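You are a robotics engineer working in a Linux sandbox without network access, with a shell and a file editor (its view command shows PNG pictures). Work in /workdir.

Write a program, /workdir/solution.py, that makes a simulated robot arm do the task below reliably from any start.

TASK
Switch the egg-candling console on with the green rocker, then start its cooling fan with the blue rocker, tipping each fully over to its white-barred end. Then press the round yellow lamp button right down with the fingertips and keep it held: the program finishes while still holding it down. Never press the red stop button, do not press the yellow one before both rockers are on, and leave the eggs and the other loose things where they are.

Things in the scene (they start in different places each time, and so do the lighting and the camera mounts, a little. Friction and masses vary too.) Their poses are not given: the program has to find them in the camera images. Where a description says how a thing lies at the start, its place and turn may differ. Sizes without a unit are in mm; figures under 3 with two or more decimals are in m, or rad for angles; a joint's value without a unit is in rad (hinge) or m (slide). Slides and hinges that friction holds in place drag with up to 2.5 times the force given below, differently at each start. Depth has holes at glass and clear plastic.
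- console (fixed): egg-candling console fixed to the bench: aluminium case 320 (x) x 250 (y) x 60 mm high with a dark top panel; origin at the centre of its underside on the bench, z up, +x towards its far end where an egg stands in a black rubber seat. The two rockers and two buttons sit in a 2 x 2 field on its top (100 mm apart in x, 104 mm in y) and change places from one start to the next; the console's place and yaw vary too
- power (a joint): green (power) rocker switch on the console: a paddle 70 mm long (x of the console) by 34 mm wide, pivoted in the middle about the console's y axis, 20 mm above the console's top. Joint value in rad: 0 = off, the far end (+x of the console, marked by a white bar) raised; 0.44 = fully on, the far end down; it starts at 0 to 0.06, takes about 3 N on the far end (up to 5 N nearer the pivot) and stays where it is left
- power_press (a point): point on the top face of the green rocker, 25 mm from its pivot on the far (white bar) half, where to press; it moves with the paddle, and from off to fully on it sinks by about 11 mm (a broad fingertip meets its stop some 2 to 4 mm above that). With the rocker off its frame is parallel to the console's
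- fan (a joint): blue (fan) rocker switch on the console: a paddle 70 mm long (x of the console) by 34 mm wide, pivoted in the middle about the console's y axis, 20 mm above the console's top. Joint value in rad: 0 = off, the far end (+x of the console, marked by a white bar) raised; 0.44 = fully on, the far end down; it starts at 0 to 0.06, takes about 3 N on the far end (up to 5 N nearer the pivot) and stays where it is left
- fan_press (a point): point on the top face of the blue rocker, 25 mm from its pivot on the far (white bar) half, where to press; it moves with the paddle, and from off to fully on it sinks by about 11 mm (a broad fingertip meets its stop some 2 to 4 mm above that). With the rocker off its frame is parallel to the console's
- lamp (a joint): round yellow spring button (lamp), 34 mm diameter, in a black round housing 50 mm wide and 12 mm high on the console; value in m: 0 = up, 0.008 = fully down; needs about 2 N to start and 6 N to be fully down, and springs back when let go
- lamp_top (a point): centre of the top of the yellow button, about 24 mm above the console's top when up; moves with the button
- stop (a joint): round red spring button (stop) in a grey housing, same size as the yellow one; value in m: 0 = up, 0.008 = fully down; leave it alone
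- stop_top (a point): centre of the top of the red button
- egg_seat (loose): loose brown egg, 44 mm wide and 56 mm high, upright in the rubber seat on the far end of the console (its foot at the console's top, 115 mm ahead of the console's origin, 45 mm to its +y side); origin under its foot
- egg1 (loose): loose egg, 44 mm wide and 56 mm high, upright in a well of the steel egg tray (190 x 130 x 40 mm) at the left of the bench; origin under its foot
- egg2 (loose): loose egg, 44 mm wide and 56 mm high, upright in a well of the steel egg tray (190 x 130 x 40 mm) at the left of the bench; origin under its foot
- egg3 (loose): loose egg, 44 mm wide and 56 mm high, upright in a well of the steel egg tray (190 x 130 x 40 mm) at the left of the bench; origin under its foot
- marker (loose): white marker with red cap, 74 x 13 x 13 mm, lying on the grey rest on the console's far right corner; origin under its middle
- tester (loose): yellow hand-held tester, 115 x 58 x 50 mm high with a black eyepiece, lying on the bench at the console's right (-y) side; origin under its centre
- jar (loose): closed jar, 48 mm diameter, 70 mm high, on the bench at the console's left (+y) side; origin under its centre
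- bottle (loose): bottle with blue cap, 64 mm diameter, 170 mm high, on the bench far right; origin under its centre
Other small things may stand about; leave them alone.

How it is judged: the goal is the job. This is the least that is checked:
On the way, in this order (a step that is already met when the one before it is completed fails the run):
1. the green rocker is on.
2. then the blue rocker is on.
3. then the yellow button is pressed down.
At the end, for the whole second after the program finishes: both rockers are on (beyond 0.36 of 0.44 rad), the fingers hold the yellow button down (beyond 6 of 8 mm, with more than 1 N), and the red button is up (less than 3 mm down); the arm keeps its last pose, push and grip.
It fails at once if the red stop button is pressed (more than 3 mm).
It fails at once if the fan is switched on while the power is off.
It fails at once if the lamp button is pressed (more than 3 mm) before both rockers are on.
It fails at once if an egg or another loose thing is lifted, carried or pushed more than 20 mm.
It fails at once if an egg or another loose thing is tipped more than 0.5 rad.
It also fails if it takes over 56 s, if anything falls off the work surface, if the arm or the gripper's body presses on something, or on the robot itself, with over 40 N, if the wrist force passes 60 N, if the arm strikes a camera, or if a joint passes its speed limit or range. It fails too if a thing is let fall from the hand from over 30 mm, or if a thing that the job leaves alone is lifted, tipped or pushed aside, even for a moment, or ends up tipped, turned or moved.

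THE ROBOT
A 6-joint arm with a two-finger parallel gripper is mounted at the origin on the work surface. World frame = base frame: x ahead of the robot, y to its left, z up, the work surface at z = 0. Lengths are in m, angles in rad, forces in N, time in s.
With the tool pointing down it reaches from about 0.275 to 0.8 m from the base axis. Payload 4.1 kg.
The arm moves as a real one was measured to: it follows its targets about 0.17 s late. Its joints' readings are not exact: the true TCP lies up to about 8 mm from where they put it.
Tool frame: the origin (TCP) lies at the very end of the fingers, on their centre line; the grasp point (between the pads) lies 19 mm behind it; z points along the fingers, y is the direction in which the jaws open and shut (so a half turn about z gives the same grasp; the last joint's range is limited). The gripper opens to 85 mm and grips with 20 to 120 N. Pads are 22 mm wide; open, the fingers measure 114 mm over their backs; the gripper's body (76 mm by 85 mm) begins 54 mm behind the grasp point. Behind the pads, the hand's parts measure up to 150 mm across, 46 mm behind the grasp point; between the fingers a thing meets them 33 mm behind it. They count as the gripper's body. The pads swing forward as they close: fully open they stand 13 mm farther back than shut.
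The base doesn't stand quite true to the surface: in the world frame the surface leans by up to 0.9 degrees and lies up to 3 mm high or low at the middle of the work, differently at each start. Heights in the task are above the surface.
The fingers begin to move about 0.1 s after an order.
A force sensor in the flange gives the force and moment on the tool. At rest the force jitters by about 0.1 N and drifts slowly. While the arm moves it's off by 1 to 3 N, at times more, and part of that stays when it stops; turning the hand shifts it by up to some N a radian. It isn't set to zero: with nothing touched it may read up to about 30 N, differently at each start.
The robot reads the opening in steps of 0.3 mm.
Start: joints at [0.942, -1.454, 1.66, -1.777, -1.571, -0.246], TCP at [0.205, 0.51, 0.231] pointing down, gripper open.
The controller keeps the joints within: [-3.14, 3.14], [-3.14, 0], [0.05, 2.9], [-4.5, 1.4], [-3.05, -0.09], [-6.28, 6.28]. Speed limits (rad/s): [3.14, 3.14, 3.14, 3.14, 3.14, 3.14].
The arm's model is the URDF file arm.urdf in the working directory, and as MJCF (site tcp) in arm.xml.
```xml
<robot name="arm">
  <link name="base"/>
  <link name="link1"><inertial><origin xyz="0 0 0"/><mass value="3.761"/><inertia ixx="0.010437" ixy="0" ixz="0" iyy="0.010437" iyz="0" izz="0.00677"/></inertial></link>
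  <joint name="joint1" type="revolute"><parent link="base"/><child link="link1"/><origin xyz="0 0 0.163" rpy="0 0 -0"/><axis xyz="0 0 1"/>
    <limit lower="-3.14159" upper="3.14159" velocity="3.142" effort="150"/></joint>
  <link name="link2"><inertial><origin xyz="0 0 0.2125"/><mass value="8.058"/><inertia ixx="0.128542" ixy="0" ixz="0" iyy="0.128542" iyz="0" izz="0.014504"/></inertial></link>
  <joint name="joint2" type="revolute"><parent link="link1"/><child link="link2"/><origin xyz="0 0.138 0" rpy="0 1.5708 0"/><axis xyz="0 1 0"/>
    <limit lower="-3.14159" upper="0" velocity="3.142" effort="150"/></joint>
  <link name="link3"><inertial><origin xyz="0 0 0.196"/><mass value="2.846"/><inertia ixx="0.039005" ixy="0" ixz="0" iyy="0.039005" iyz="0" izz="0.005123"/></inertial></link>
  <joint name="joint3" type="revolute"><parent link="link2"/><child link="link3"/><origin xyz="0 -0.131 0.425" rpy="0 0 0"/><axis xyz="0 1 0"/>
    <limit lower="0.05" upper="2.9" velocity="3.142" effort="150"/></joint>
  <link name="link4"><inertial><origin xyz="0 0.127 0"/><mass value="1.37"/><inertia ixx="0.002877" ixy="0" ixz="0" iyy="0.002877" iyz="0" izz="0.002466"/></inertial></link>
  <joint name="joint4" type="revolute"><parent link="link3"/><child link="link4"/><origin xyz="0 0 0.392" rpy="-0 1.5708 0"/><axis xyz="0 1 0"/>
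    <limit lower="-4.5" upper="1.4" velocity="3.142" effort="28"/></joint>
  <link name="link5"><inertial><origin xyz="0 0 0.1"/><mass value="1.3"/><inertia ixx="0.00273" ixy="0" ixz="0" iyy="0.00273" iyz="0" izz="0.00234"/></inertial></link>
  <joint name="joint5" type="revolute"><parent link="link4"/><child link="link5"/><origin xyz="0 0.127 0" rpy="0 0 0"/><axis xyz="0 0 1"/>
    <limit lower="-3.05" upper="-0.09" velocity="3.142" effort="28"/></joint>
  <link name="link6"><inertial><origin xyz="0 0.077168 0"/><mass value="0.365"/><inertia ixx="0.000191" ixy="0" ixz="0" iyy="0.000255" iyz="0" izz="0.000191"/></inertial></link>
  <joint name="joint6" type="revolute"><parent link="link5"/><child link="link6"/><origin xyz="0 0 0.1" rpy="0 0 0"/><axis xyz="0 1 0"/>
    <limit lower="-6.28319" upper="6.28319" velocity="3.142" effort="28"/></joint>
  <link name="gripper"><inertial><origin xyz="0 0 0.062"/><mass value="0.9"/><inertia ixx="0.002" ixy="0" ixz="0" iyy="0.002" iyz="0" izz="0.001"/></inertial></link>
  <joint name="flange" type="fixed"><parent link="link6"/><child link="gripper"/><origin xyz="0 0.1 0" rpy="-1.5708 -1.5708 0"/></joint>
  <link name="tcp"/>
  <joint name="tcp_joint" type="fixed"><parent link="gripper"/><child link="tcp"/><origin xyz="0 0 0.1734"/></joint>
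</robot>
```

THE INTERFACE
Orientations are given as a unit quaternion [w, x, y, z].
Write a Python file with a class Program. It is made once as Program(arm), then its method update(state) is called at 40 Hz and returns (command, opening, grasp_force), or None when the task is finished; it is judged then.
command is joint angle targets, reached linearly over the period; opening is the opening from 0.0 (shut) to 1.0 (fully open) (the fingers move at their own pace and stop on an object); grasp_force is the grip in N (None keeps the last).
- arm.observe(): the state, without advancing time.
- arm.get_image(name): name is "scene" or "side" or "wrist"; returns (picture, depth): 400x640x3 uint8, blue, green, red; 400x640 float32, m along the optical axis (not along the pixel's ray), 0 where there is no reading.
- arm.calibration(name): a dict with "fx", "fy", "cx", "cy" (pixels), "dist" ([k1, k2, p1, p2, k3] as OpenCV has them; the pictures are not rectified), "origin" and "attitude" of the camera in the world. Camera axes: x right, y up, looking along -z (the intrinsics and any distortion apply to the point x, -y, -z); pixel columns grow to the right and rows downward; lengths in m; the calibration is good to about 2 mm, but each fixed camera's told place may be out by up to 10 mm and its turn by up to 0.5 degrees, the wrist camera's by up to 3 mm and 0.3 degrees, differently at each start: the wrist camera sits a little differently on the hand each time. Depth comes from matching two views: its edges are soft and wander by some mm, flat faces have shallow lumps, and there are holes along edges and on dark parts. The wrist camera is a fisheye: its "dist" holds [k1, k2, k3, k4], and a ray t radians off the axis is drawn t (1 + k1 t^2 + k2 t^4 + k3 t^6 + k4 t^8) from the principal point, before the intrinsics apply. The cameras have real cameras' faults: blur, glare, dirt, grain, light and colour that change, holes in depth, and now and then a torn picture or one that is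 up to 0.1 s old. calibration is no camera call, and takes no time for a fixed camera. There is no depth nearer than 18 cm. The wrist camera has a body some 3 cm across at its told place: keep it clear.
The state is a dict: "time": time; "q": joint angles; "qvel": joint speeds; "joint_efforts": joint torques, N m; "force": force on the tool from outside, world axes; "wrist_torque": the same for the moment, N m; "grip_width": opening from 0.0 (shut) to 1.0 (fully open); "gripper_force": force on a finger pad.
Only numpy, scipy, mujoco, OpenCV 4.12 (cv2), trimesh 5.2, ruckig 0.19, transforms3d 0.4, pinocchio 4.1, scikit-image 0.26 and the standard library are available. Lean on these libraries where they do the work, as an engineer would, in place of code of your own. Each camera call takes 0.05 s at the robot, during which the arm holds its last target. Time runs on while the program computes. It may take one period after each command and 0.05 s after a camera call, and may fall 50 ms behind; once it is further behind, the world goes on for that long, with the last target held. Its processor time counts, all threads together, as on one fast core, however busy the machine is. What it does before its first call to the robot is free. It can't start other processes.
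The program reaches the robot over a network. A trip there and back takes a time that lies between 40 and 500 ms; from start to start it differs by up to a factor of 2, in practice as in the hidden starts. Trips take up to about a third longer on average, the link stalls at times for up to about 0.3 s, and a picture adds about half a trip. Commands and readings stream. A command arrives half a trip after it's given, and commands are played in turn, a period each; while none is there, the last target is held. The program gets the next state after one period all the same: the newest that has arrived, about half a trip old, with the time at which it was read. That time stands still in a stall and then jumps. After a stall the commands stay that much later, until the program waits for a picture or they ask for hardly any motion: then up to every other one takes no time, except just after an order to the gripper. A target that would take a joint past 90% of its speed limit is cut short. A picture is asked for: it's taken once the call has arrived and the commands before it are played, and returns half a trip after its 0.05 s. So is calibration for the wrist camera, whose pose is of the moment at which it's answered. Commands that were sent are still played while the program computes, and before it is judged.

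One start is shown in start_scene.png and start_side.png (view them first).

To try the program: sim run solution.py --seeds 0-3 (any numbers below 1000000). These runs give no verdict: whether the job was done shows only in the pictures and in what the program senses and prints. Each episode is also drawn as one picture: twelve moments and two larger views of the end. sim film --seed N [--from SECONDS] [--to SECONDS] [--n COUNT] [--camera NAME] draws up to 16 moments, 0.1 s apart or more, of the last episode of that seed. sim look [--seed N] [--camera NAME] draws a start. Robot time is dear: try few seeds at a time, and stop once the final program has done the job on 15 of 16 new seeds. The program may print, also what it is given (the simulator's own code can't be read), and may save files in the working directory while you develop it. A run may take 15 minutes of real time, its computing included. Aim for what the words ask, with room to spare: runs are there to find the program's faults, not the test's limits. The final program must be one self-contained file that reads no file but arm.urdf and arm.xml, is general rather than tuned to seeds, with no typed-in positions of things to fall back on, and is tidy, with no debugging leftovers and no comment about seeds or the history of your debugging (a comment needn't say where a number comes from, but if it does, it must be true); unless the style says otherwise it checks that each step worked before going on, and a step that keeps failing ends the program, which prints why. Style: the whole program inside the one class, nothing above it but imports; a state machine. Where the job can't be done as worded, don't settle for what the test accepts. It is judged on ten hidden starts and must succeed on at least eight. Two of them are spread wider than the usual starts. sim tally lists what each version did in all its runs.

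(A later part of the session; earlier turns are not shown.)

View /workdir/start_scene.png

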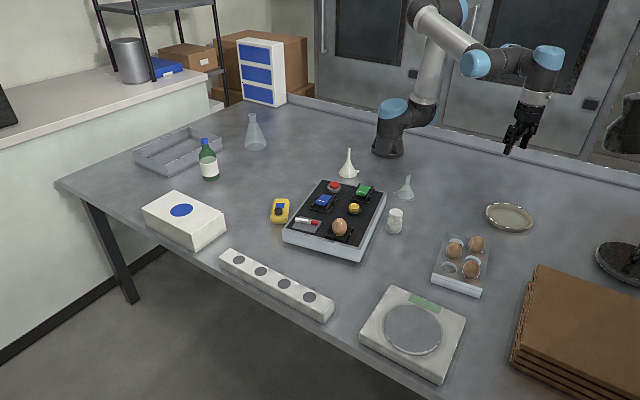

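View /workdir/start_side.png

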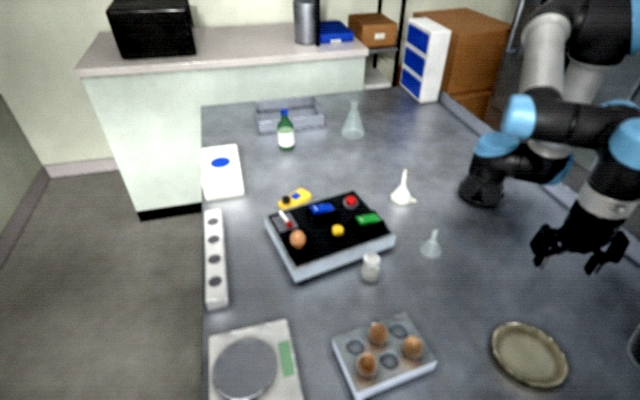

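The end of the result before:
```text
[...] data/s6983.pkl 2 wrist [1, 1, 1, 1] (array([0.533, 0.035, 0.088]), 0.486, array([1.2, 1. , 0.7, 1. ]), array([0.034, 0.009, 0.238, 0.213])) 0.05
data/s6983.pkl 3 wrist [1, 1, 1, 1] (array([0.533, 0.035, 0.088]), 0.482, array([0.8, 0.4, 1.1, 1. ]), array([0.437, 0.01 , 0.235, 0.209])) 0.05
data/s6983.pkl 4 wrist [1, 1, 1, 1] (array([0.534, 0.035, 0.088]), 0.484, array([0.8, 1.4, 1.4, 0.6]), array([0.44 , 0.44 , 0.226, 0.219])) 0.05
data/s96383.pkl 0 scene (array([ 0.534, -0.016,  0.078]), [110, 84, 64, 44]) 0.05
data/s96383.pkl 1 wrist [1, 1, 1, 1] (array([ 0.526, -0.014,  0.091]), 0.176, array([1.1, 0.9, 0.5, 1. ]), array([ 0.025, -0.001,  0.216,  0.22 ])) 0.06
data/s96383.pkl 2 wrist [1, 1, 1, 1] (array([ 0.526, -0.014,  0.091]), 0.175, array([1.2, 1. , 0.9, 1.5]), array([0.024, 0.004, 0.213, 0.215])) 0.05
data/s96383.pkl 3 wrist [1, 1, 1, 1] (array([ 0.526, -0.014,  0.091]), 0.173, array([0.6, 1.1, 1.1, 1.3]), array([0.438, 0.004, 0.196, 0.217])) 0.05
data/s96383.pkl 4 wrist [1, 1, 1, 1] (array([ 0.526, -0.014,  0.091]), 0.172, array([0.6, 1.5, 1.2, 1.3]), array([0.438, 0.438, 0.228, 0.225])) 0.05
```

```bash
cd /workdir; sim run solution.py --seeds 100-107 | grep -v drawn
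```

```text
seed 100: ran (29.99 s, 0.07 s of it while the program computed)
  peaks (forces smoothed over 0.04 s; joint_speed as a share of its limit): {'wrist_N': 24.26, 'joint_speed': 0.38}
  printed:
      4.9 s  green rocker at 0.02 rad, blue rocker at 0.00 rad
     11.6 s  green: 18.2 N, -1.7 mm from the expected stop
     13.6 s  green rocker at 0.44 rad, blue rocker at 0.01 rad
     20.1 s  blue: 18.2 N, -1.4 mm from the expected stop
     22.1 s  green rocker at 0.44 rad, blue rocker at 0.44 rad
     27.3 s  yellow: 12.3 N, -0.3 mm from the expected stop
     28.5 s  holding the yellow button down with 22.3 N
seed 101: ran (27.59 s, 0.15 s of it while the program computed)
  peaks (forces smoothed over 0.04 s; joint_speed as a share of its limit): {'wrist_N': 22.99, 'joint_speed': 0.38}
  printed:
      4.1 s  green rocker at 0.05 rad, blue rocker at 0.01 rad
     10.1 s  green: 18.1 N, -0.7 mm from the expected stop
     12.0 s  green rocker at 0.44 rad, blue rocker at 0.01 rad
     17.8 s  blue: 18.0 N, -0.7 mm from the expected stop
     19.8 s  green rocker at 0.44 rad, blue rocker at 0.44 rad
     25.0 s  yellow: 12.8 N, -0.5 mm from the expected stop
     26.2 s  holding the yellow button down with 20.9 N
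seed 102: ran (26.12 s, 0.25 s of it while the program computed)
  peaks (forces smoothed over 0.04 s; joint_speed as a share of its limit): {'wrist_N': 22.73, 'joint_speed': 0.38}
  printed:
      4.3 s  green rocker at 0.04 rad, blue rocker at 0.02 rad
     10.0 s  green: 18.3 N, +1.3 mm from the expected stop
     11.9 s  green rocker at 0.44 rad, blue rocker at 0.02 rad
     17.4 s  blue: 18.2 N, +1.8 mm from the expected stop
     19.3 s  green rocker at 0.44 rad, blue rocker at 0.44 rad
     23.5 s  yellow: 12.4 N, +2.8 mm from the expected stop
     24.7 s  holding the yellow button down with 21.1 N
seed 103: ran (29.75 s, 0.05 s of it while the program computed)
  peaks (forces smoothed over 0.04 s; joint_speed as a share of its limit): {'wrist_N': 23.03, 'joint_speed': 0.38}
  printed:
      4.9 s  green rocker at 0.01 rad, blue rocker at 0.01 rad
     11.6 s  green: 18.2 N, -1.0 mm from the expected stop
     13.5 s  green rocker at 0.44 rad, blue rocker at 0.01 rad
     19.9 s  blue: 18.4 N, -0.9 mm from the expected stop
     21.9 s  green rocker at 0.44 rad, blue rocker at 0.44 rad
     27.0 s  yellow: 12.5 N, +0.5 mm from the expected stop
     28.2 s  holding the yellow button down with 20.9 N
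seed 104: ran (30.74 s)
  peaks (forces smoothed over 0.04 s; joint_speed as a share of its limit): {'wrist_N': 22.72, 'joint_speed': 0.38}
  printed:
      4.3 s  green rocker at 0.04 rad, blue rocker at 0.06 rad
     11.0 s  green: 18.4 N, -2.3 mm from the expected stop
     12.9 s  green rocker at 0.44 rad, blue rocker at 0.06 rad
     20.4 s  blue: 18.2 N, -2.7 mm from the expected stop
     22.4 s  green rocker at 0.44 rad, blue rocker at 0.44 rad
     28.1 s  yellow: 12.4 N, -1.3 mm from the expected stop
     29.3 s  holding the yellow button down with 20.1 N
seed 105: ran (30.07 s, 0.16 s of it while the program computed)
  peaks (forces smoothed over 0.04 s; joint_speed as a share of its limit): {'wrist_N': 27.61, 'joint_speed': 0.38}
  printed:
      4.5 s  green rocker at 0.05 rad, blue rocker at 0.04 rad
     10.9 s  green: 18.1 N, -1.9 mm from the expected stop
     13.0 s  green rocker at 0.44 rad, blue rocker at 0.04 rad
     20.0 s  blue: 18.2 N, -2.7 mm from the expected stop
     22.0 s  green rocker at 0.44 rad, blue rocker at 0.44 rad
     27.4 s  yellow: 12.5 N, -0.5 mm from the expected stop
     28.6 s  holding the yellow button down with 24.8 N
seed 106: ran (29.82 s, 0.15 s of it while the program computed)
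  peaks (forces smoothed over 0.04 s; joint_speed as a share of its limit): {'wrist_N': 25.22, 'joint_speed': 0.38}
  printed:
      4.9 s  green rocker at 0.03 rad, blue rocker at 0.02 rad
     11.4 s  green: 18.2 N, -0.8 mm from the expected stop
     13.5 s  green rocker at 0.43 rad, blue rocker at 0.02 rad
     19.7 s  blue: 18.5 N, -1.0 mm from the expected stop
     21.7 s  green rocker at 0.44 rad, blue rocker at 0.44 rad
     27.1 s  yellow: 12.5 N, -0.0 mm from the expected stop
     28.3 s  holding the yellow button down with 23.0 N
seed 107: ran (27.72 s)
  peaks (forces smoothed over 0.04 s; joint_speed as a share of its limit): {'wrist_N': 23.41, 'joint_speed': 0.38}
  printed:
      4.6 s  green rocker at 0.06 rad, blue rocker at 0.05 rad
     10.4 s  green: 18.3 N, +0.2 mm from the expected stop
     12.3 s  green rocker at 0.44 rad, blue rocker at 0.05 rad
     18.1 s  blue: 18.3 N, -0.1 mm from the expected stop
     20.1 s  green rocker at 0.44 rad, blue rocker at 0.44 rad
     25.1 s  yellow: 12.4 N, +0.7 mm from the expected stop
     26.3 s  holding the yellow button down with 19.0 N
8 run
```

```bash
cd /workdir; sim run solution.py --seeds 108-115 | grep -v drawn; sim tally solution.py; python - <<'E'
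import cv2,glob,numpy as np
for k,rg in enumerate((range(100,108),range(108,116))):
    T=[]
    for s in rg:
        im=cv2.imread(glob.glob(f'pics/film_*_{s}.png')[0]); t=cv2.resize(im[675:],None,fx=.75,fy=.75,interpolation=cv2.INTER_AREA); cv2.putText(t,str(s),(380,25),0,.8,(0,255,255),2); T.append(t)
    cv2.imwrite(f'pics/end{k}.png',np.hstack([np.vstack(T[:4]),np.vstack(T[4:])]))
E
```

View /workdir/pics/end0.png

View /workdir/pics/end1.png

```bash
cd /workdir; sed -n 1,215p solution.py
```

```text
seed 108: ran (26.45 s, 0.15 s of it while the program computed)
  peaks (forces smoothed over 0.04 s; joint_speed as a share of its limit): {'wrist_N': 27.17, 'joint_speed': 0.38}
  printed:
      4.8 s  green rocker at 0.00 rad, blue rocker at 0.04 rad
      9.9 s  green: 18.4 N, +1.6 mm from the expected stop
     11.8 s  green rocker at 0.44 rad, blue rocker at 0.04 rad
     17.2 s  blue: 18.3 N, +1.4 mm from the expected stop
     19.2 s  green rocker at 0.44 rad, blue rocker at 0.43 rad
     23.8 s  yellow: 12.2 N, +1.9 mm from the expected stop
     25.0 s  holding the yellow button down with 20.0 N
seed 109: ran (29.31 s, 0.29 s of it while the program computed)
  peaks (forces smoothed over 0.04 s; joint_speed as a share of its limit): {'wrist_N': 24.63, 'joint_speed': 0.38}
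  printed:
      4.5 s  green rocker at 0.06 rad, blue rocker at -0.00 rad
     11.1 s  green: 18.2 N, -1.3 mm from the expected stop
     13.1 s  green rocker at 0.44 rad, blue rocker at -0.00 rad
     19.7 s  blue: 18.1 N, -1.4 mm from the expected stop
     21.6 s  green rocker at 0.44 rad, blue rocker at 0.44 rad
     26.6 s  yellow: 12.3 N, +0.8 mm from the expected stop
     27.8 s  holding the yellow button down with 22.9 N
seed 110: ran (30.36 s, 0.1 s of it while the program computed)
  peaks (forces smoothed over 0.04 s; joint_speed as a share of its limit): {'wrist_N': 23.07, 'joint_speed': 0.38}
  printed:
      4.2 s  green rocker at 0.04 rad, blue rocker at 0.01 rad
     11.3 s  green: 18.0 N, -2.5 mm from the expected stop
     13.2 s  green rocker at 0.44 rad, blue rocker at 0.01 rad
     19.9 s  blue: 18.1 N, -2.4 mm from the expected stop
     21.9 s  green rocker at 0.44 rad, blue rocker at 0.44 rad
     27.7 s  yellow: 12.4 N, -1.7 mm from the expected stop
     28.9 s  holding the yellow button down with 21.3 N
seed 111: ran (28.33 s, 0.05 s of it while the program computed)
  peaks (forces smoothed over 0.04 s; joint_speed as a share of its limit): {'wrist_N': 25.53, 'joint_speed': 0.38}
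  printed:
      4.5 s  green rocker at 0.05 rad, blue rocker at 0.01 rad
     10.6 s  green: 18.3 N, -1.1 mm from the expected stop
     12.5 s  green rocker at 0.44 rad, blue rocker at 0.01 rad
     18.6 s  blue: 18.3 N, -1.0 mm from the expected stop
     20.5 s  green rocker at 0.44 rad, blue rocker at 0.44 rad
     25.7 s  yellow: 12.7 N, -0.1 mm from the expected stop
     26.9 s  holding the yellow button down with 19.4 N
seed 112: ran (31.14 s, 0.05 s of it while the program computed)
  peaks (forces smoothed over 0.04 s; joint_speed as a share of its limit): {'wrist_N': 27.58, 'joint_speed': 0.38}
  printed:
      5.1 s  green rocker at 0.01 rad, blue rocker at 0.04 rad
     11.6 s  green: 18.1 N, -1.7 mm from the expected stop
     13.6 s  green rocker at 0.44 rad, blue rocker at 0.04 rad
     20.3 s  blue: 18.4 N, -1.9 mm from the expected stop
     22.2 s  green rocker at 0.44 rad, blue rocker at 0.44 rad
     28.4 s  yellow: 12.5 N, -1.5 mm from the expected stop
     29.6 s  holding the yellow button down with 20.3 N
seed 113: ran (30.28 s)
  peaks (forces smoothed over 0.04 s; joint_speed as a share of its limit): {'wrist_N': 27.62, 'joint_speed': 0.38}
  printed:
      4.8 s  green rocker at 0.03 rad, blue rocker at 0.01 rad
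     11.2 s  green: 18.5 N, -1.5 mm from the expected stop
     13.1 s  green rocker at 0.43 rad, blue rocker at 0.01 rad
     19.3 s  blue: 18.2 N, -1.4 mm from the expected stop
     21.2 s  green rocker at 0.43 rad, blue rocker at 0.43 rad
     26.4 s  yellow: 12.4 N, +0.3 mm from the expected stop
     28.8 s  holding the yellow button down with 17.8 N
seed 114: ran (27.56 s)
  peaks (forces smoothed over 0.04 s; joint_speed as a share of its limit): {'wrist_N': 29.37, 'joint_speed': 0.38}
  printed:
      4.8 s  green rocker at 0.00 rad, blue rocker at 0.03 rad
     10.6 s  green: 18.5 N, +0.6 mm from the expected stop
     12.6 s  green rocker at 0.44 rad, blue rocker at 0.03 rad
     18.1 s  blue: 18.9 N, +0.9 mm from the expected stop
     20.1 s  green rocker at 0.44 rad, blue rocker at 0.44 rad
     24.9 s  yellow: 12.4 N, +1.6 mm from the expected stop
     26.1 s  holding the yellow button down with 23.7 N
seed 115: ran (26.85 s, 0.2 s of it while the program computed)
  peaks (forces smoothed over 0.04 s; joint_speed as a share of its limit): {'wrist_N': 28.06, 'joint_speed': 0.38}
  printed:
      4.7 s  green rocker at 0.06 rad, blue rocker at 0.03 rad
     10.1 s  green: 18.0 N, +0.9 mm from the expected stop
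     12.1 s  green rocker at 0.44 rad, blue rocker at 0.04 rad
     17.6 s  blue: 18.6 N, +1.1 mm from the expected stop
     19.6 s  green rocker at 0.44 rad, blue rocker at 0.44 rad
     24.2 s  yellow: 12.2 N, +1.8 mm from the expected stop
     25.4 s  holding the yellow button down with 22.7 N
8 run
version 1, probe.py: 3 runs, on seeds 0-2; peak wrist force 1 N, highest fall 0 mm, largest shift of a thing to be left alone 0 mm
version 2, dev.py: 2 runs, on seeds 0-1; peak wrist force 9 N, highest fall 0 mm, largest shift of a thing to be left alone 0 mm
version 3, dev.py: 2 runs, on seeds 1-2; peak wrist force 36 N, highest fall 0 mm, largest shift of a thing to be left alone 0 mm
version 4, dev.py: 6 runs, on seeds 3-8; peak wrist force 28 N, highest fall 0 mm, largest shift of a thing to be left alone 0 mm
version 5, solution.py as it stands: 16 runs, on seeds 100-115; peak wrist force 29 N, highest fall 0 mm, largest shift of a thing to be left alone 0 mm
```

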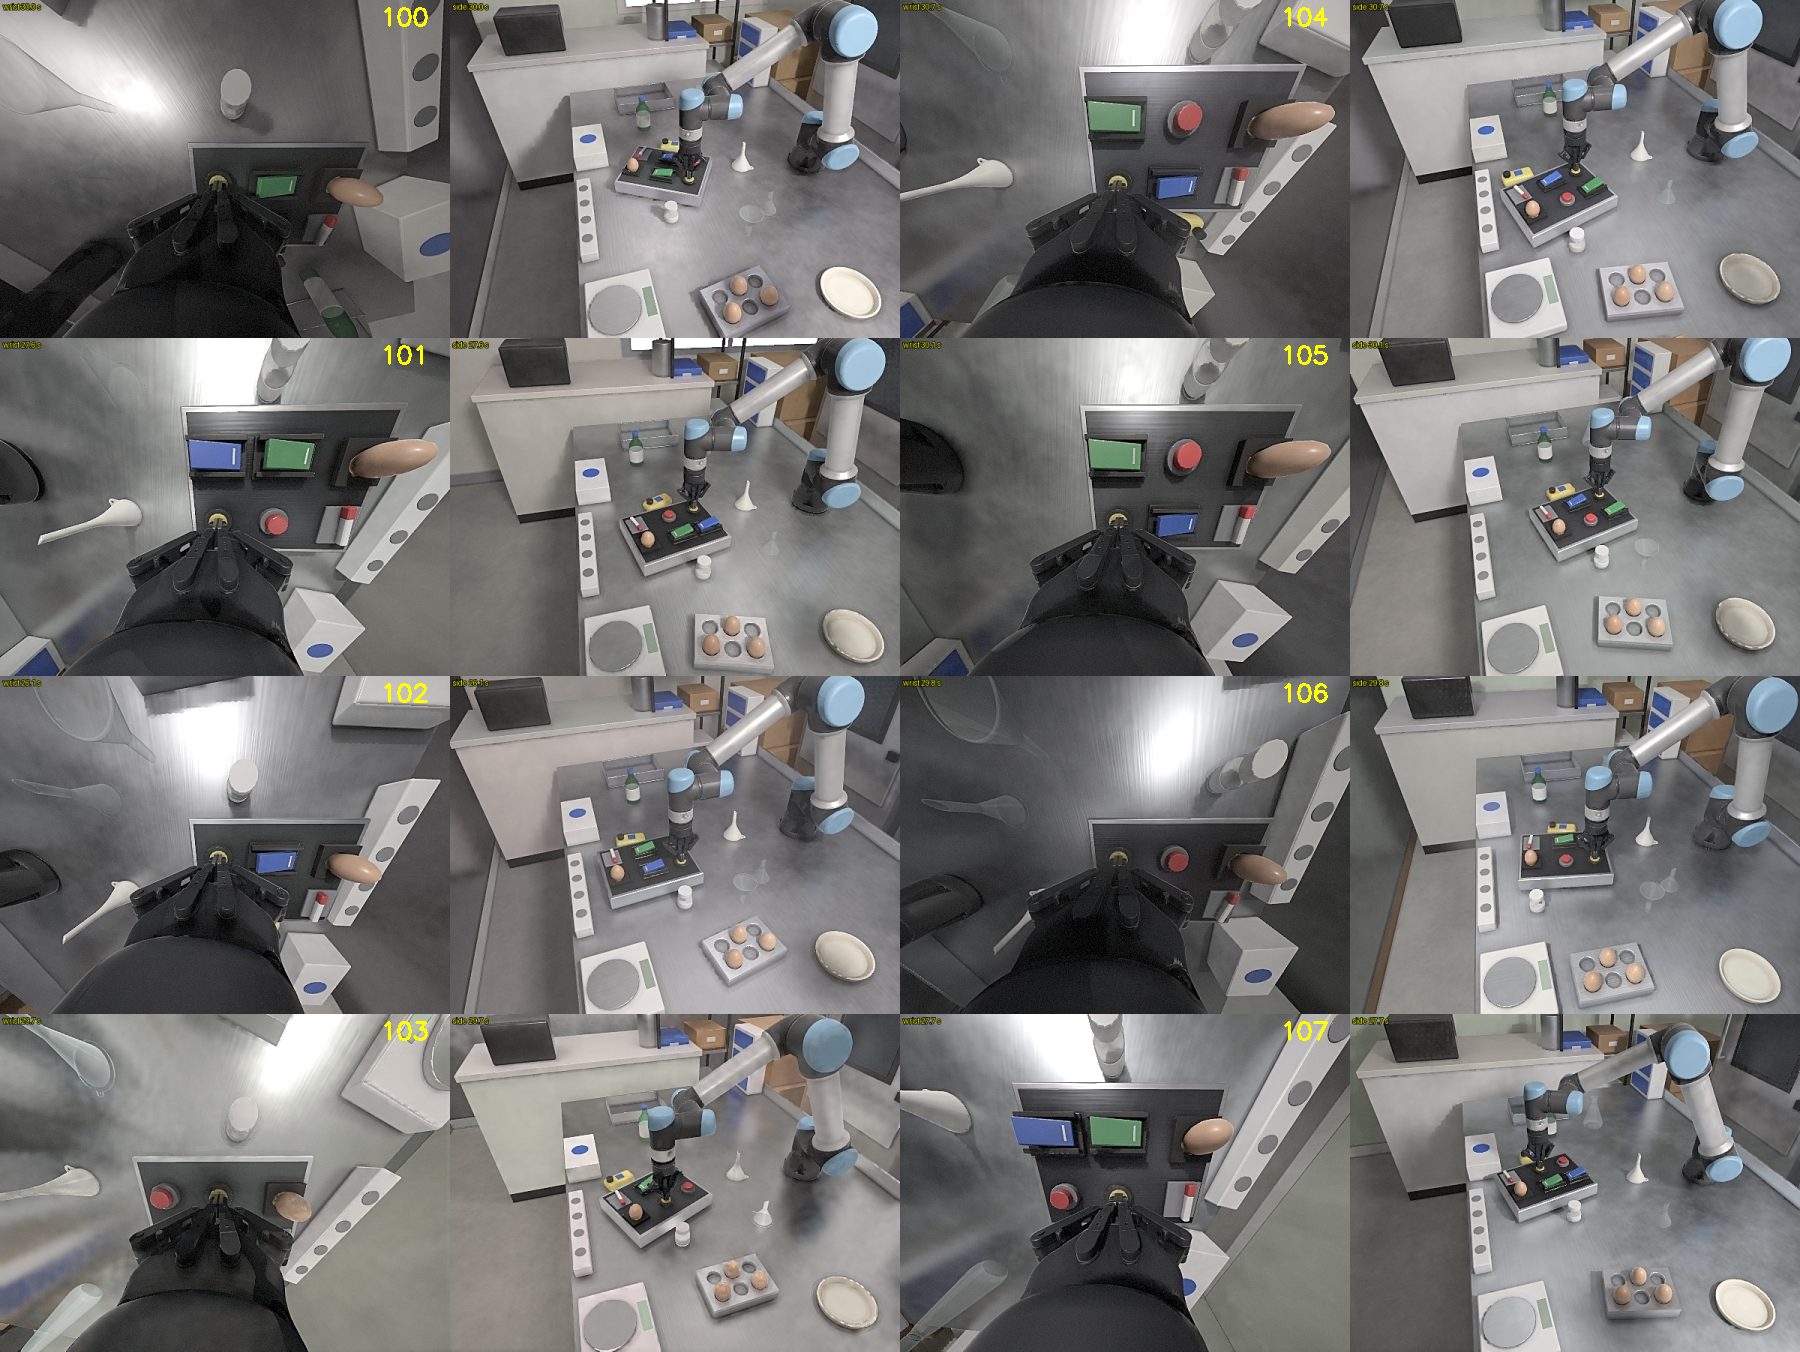

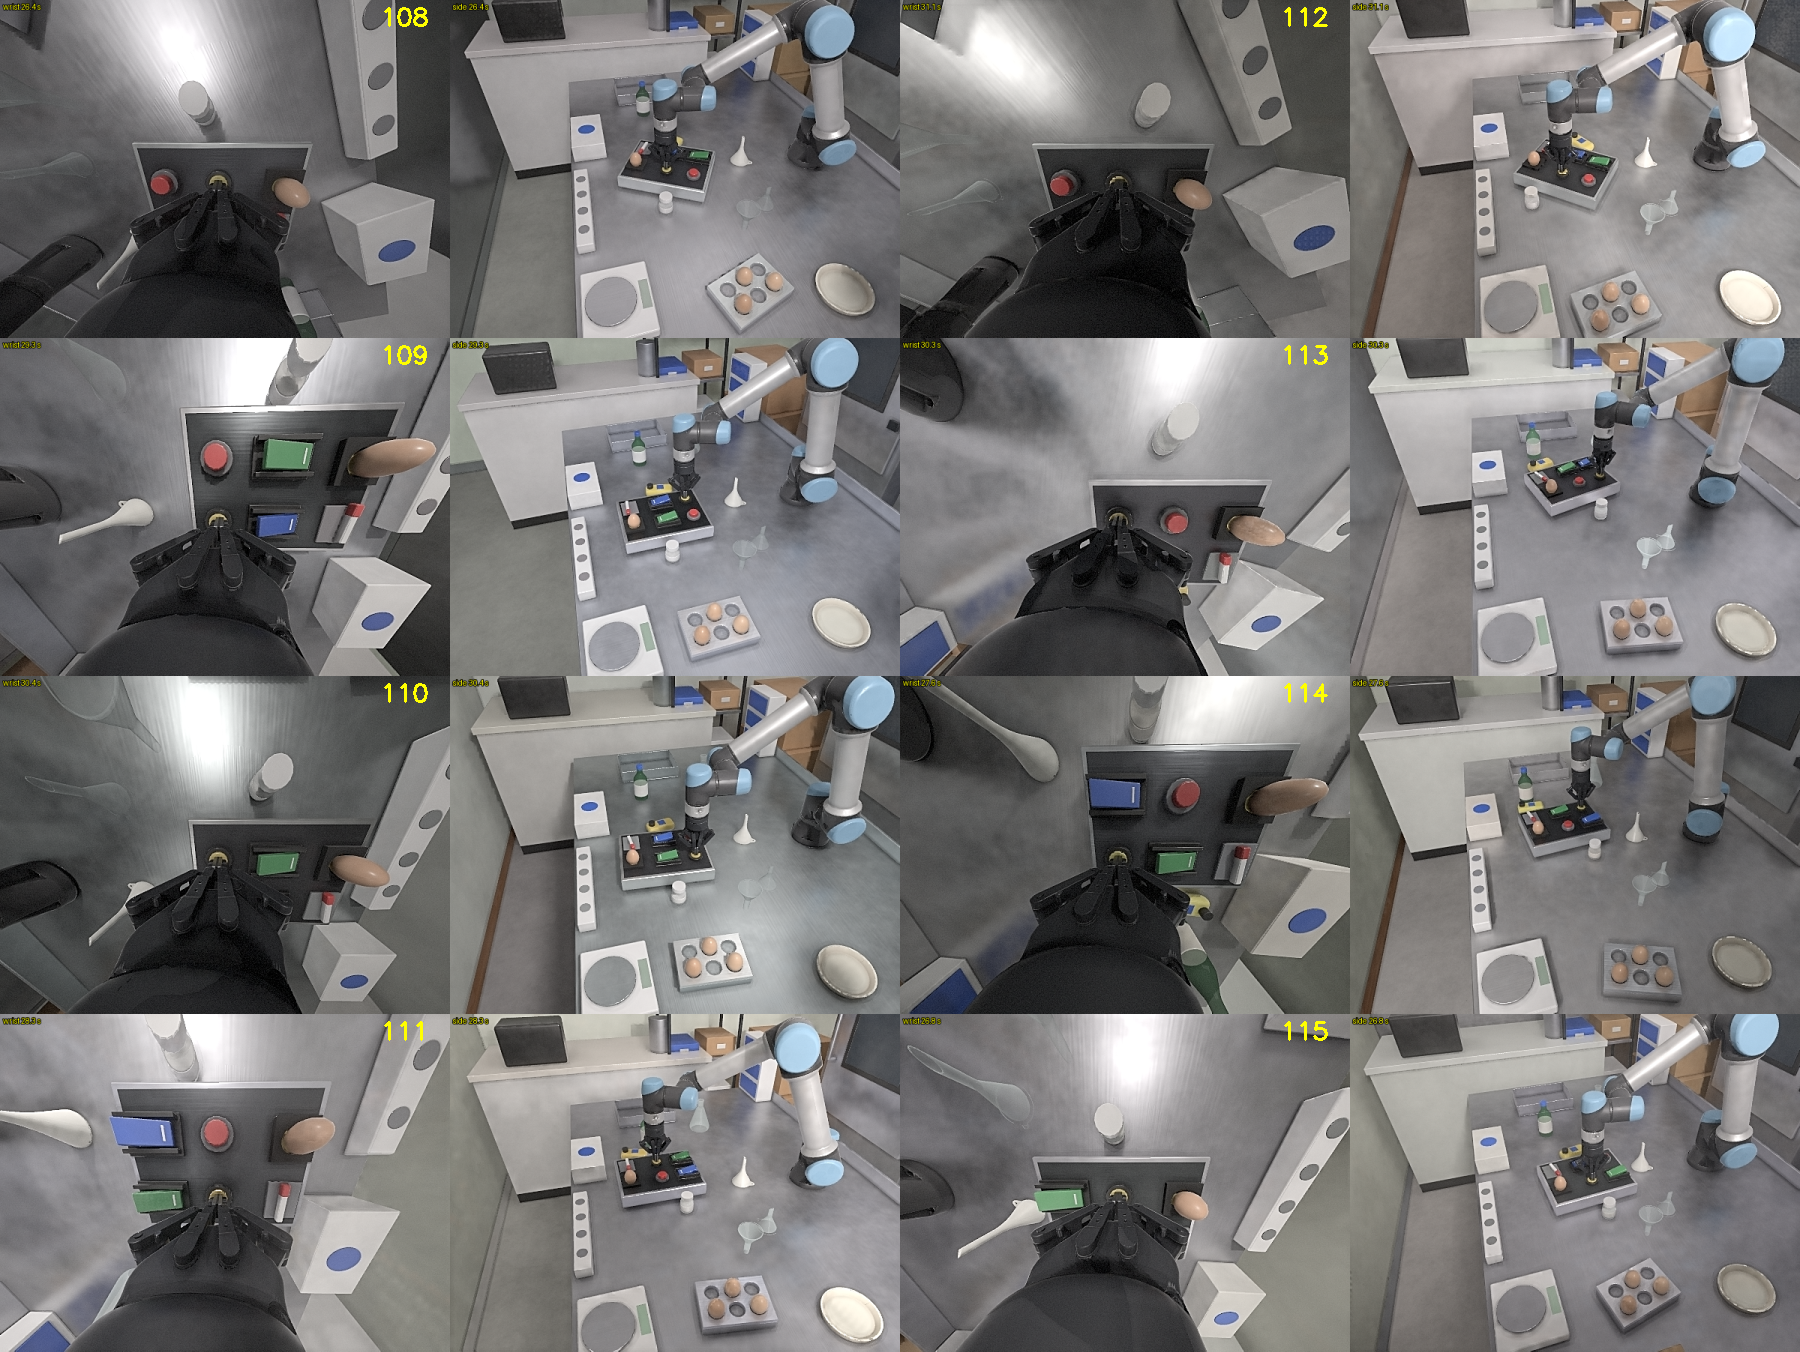

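```text
import itertools
from collections import deque
from types import SimpleNamespace

import cv2
import mujoco
import numpy as np
import ruckig
from scipy.spatial.transform import Rotation


class Program:
    """Tips the green and the blue rocker, then holds the yellow button down.

    LOCATE -> SURVEY -> INSPECT -> TARE -> PRESS -> RELEASE -> INSPECT ... -> PRESS -> HOLD -> DONE

    A state's handler runs once the moves queued before it have been played and the arm is at rest;
    it returns the next state. INSPECT measures the rockers and picks the next control from that.
    """

    PERIOD = 0.025
    TIME_LIMIT = 53.0
    MAX_LOOKS = 6
    MAX_PRESSES = 3

    # The console.
    HUES = {"green": (45, 90), "blue": (98, 128), "yellow": (20, 42), "red": (168, 189)}
    ROCKERS = ("green", "blue")
    FIELD = np.array([[-0.05, -0.052], [0.05, -0.052], [0.05, 0.052], [-0.05, 0.052]])
    CONTROL_HEIGHTS = (0.05, 0.125)
    PADDLE_SIZE = (0.070, 0.034)
    BUTTON_SIZE = (0.034, 0.034)
    PADDLE_TILT = 0.22              # either side of level
    ROCKER_ON = 0.39
    BUTTON_TRAVEL = 0.008
    PANEL_DROP = 0.019              # whatever lies this far below the controls' tops is panel

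    # Looking: the wrist camera's place from the field's centre, in console axes. Later entries
    # are for retries, which need glare and dirt to fall somewhere else.
    SURVEY_HEIGHT = 0.32
    VIEWPOINTS = np.array([[0.0, 0.03, 0.26], [-0.05, 0.04, 0.28], [0.04, 0.07, 0.29]])

    # Pressing with the shut fingertips, their thin side along the paddle.
    GRIP_FORCE = 60.0
    TIP_HALF_THICKNESS = 0.0075
    PRESS_ARM = 0.026               # from the pivot to the middle of the fingertips
    CLEARANCE = 0.010
    OVERTRAVEL = 0.008              # below the expected stop, where a press is given up
    STOP_TOLERANCE = 0.003
    SLOW_ZONE = 0.0035              # above the expected stop
    FAST_SPEED, FAST_LEAD = 0.015, 0.006
    SLOW_SPEED, SLOW_LEAD = 0.0025, 0.002
    CREEP_SPEED = 0.001
    ROCKER_FORCE = 18.0
    BUTTON_FORCE = 12.0
    HOLD_FORCES = (11.0, 25.0)
    STIFFNESS = 18000.0             # N/m, of the arm pushing on a stop

    def __init__(self, arm):
        self.model = mujoco.MjModel.from_xml_path("arm.xml")
        self.data = mujoco.MjData(self.model)
        self.site = self.model.site("tcp").id
        self.arm = arm
        self.reading = arm.observe()
        self.command = np.array(self.reading["q"], float)
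        self.queue = deque()
        self.settling = False
        self.forces = deque(maxlen=8)

        tcp, rotation = self.forward(self.command)
        self.camera_in_tool = rotation.T @ (arm.calibration("wrist")["origin"] - tcp)

        self.centre = None          # of the field of controls
        self.yaw = 0.0              # of the console
        self.press = None
        self.height_error = 0.0     # felt less seen height of the last rocker's stop
        self.failed_looks = 0
        self.presses = dict.fromkeys(self.HUES, 0)
        self.state = "LOCATE"
        self.handlers = {
            "LOCATE": self.on_locate, "SURVEY": self.on_survey, "INSPECT": self.on_inspect,
            "TARE": self.on_tare, "PRESS": self.on_press, "RELEASE": self.on_release,
            "HOLD": self.on_hold,
        }

    def update(self, state):
        if state["time"] > self.reading["time"]:
            self.forces.append(state["force"][2])
        self.reading = state
        if self.state not in ("DONE", "FAILED") and state["time"] > self.TIME_LIMIT:
            self.state = self.fail(f"out of time in state {self.state}")
        if not self.queue and self.ready():
            if self.state in ("DONE", "FAILED"):
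                return None
            self.state = self.handlers[self.state]()
        if self.queue:
            self.command = self.queue.popleft()
        return self.command, 0.0, self.GRIP_FORCE

    def ready(self):
        """False from a queued move until the readings show the arm at rest at its end."""
        if self.settling and self.state != "FAILED":
            self.settling = (np.abs(self.reading["q"] - self.command).max() > 0.002
                             or np.abs(self.reading["qvel"]).max() > 0.01)
            return not self.settling
        return True

    # ------------------------------------------------------------------ states

    def on_locate(self):
        """Finds the field of controls roughly with a fixed camera."""
        view = self.take_picture(("scene", "side")[self.failed_looks % 2])
        blobs = self.find_controls(view)
        if blobs is None:
            return self.look_again("LOCATE", "the fixed cameras do not show the console")
        self.failed_looks = 0
        self.centre = np.mean([blob.centre for blob in blobs.values()], axis=0)
        self.move_to_viewpoint(self.SURVEY_HEIGHT)
        return "SURVEY"

    def on_survey(self):
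        """Finds which way the console faces: the paddles start with their far ends raised."""
        faces = self.measure_faces()
        field = faces and self.fit_field(faces, sum(faces[name].tilt for name in self.ROCKERS))
        if not field:
            return self.look_again("SURVEY", "the wrist camera does not show the four controls")
        self.failed_looks = 0
        self.centre, self.yaw = field.centre, field.yaw
        self.move_to_viewpoint()
        return "INSPECT"

    def on_inspect(self):
        """Measures the controls and goes to the first one that is still to be pressed."""
        along = self.console_axes()[:, 0]
        faces = self.measure_faces()
        field = faces and self.fit_field(faces, along[:2])
        if not field:
            return self.look_again("INSPECT", "the wrist camera does not show the four controls")
        self.failed_looks = 0
        angles = {name: self.PADDLE_TILT - np.arctan(faces[name].tilt @ along[:2])
                  for name in self.ROCKERS}
        self.say(", ".join(f"{name} rocker at {angle:.2f} rad" for name, angle in angles.items()))

        name = next((name for name in self.ROCKERS if angles[name] < self.ROCKER_ON), "yellow")
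        if self.presses[name] == self.MAX_PRESSES:
            return self.fail(f"the {name} control did not go fully down in {self.MAX_PRESSES} tries")
        self.presses[name] += 1
        self.press = self.plan_press(name, field.places[name], along)
        self.move_to(self.press.point + [0, 0, 2 * self.CLEARANCE])
        self.move_to(self.press.point)
        self.wait(0.3)
        return "TARE"

    def on_tare(self):
        """Zeroes the force just above the control."""
        self.press.bias = np.mean(self.forces)
        return "PRESS"

    def on_press(self):
        """Goes down until the control meets its stop.

        Once the target is well ahead of the newest reading it only creeps, which keeps the
        overshoot small when the readings come late.
        """
        press = self.press
        height = self.tip_height()
        if self.push(2) > press.force:
            self.say(f"{press.name}: {self.push(2):.1f} N, "
                     f"{1000 * (height - press.stop):+.1f} mm from the expected stop")
            if press.name in self.ROCKERS:
                self.height_error = height - press.stop
                return "RELEASE"
            self.wait(1.2)
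            return "HOLD"
        if height < press.stop - self.OVERTRAVEL:
            self.say(f"{press.name}: felt no stop")
            return "RELEASE"
        if press.point[2] > press.stop + self.SLOW_ZONE:
            speed, lead = self.FAST_SPEED, self.FAST_LEAD
        else:
            speed, lead = self.SLOW_SPEED, self.SLOW_LEAD
        if height - press.point[2] > lead:
            speed = self.CREEP_SPEED
        self.shift_press(-speed * self.PERIOD)
        return "PRESS"

    def on_release(self):
        """Lifts straight off the control and goes back to look at it."""
        self.lift()
        self.move_to_viewpoint()
        return "INSPECT"

    def on_hold(self):
        """Finishes once the button is at its stop under a firm, safe push."""
        push, (least, most) = self.push(self.forces.maxlen), self.HOLD_FORCES
        if push < least:
            return "PRESS"
        if push > most:
            self.shift_press((push - (least + most) / 2) / self.STIFFNESS)
            self.wait(1.2)
            return "HOLD"
        if self.tip_height() > self.press.stop + self.height_error + self.STOP_TOLERANCE:
            self.say("yellow: stopped short of fully down")
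            return "RELEASE"
        self.say(f"holding the yellow button down with {push:.1f} N")
        return "DONE"

    def look_again(self, state, reason):
        self.failed_looks += 1
        if self.failed_looks == self.MAX_LOOKS:
            return self.fail(reason)
        self.say(f"{reason}; looking again")
        if state != "LOCATE":
            self.move_to_viewpoint(self.SURVEY_HEIGHT if state == "SURVEY" else None)
        return state
```

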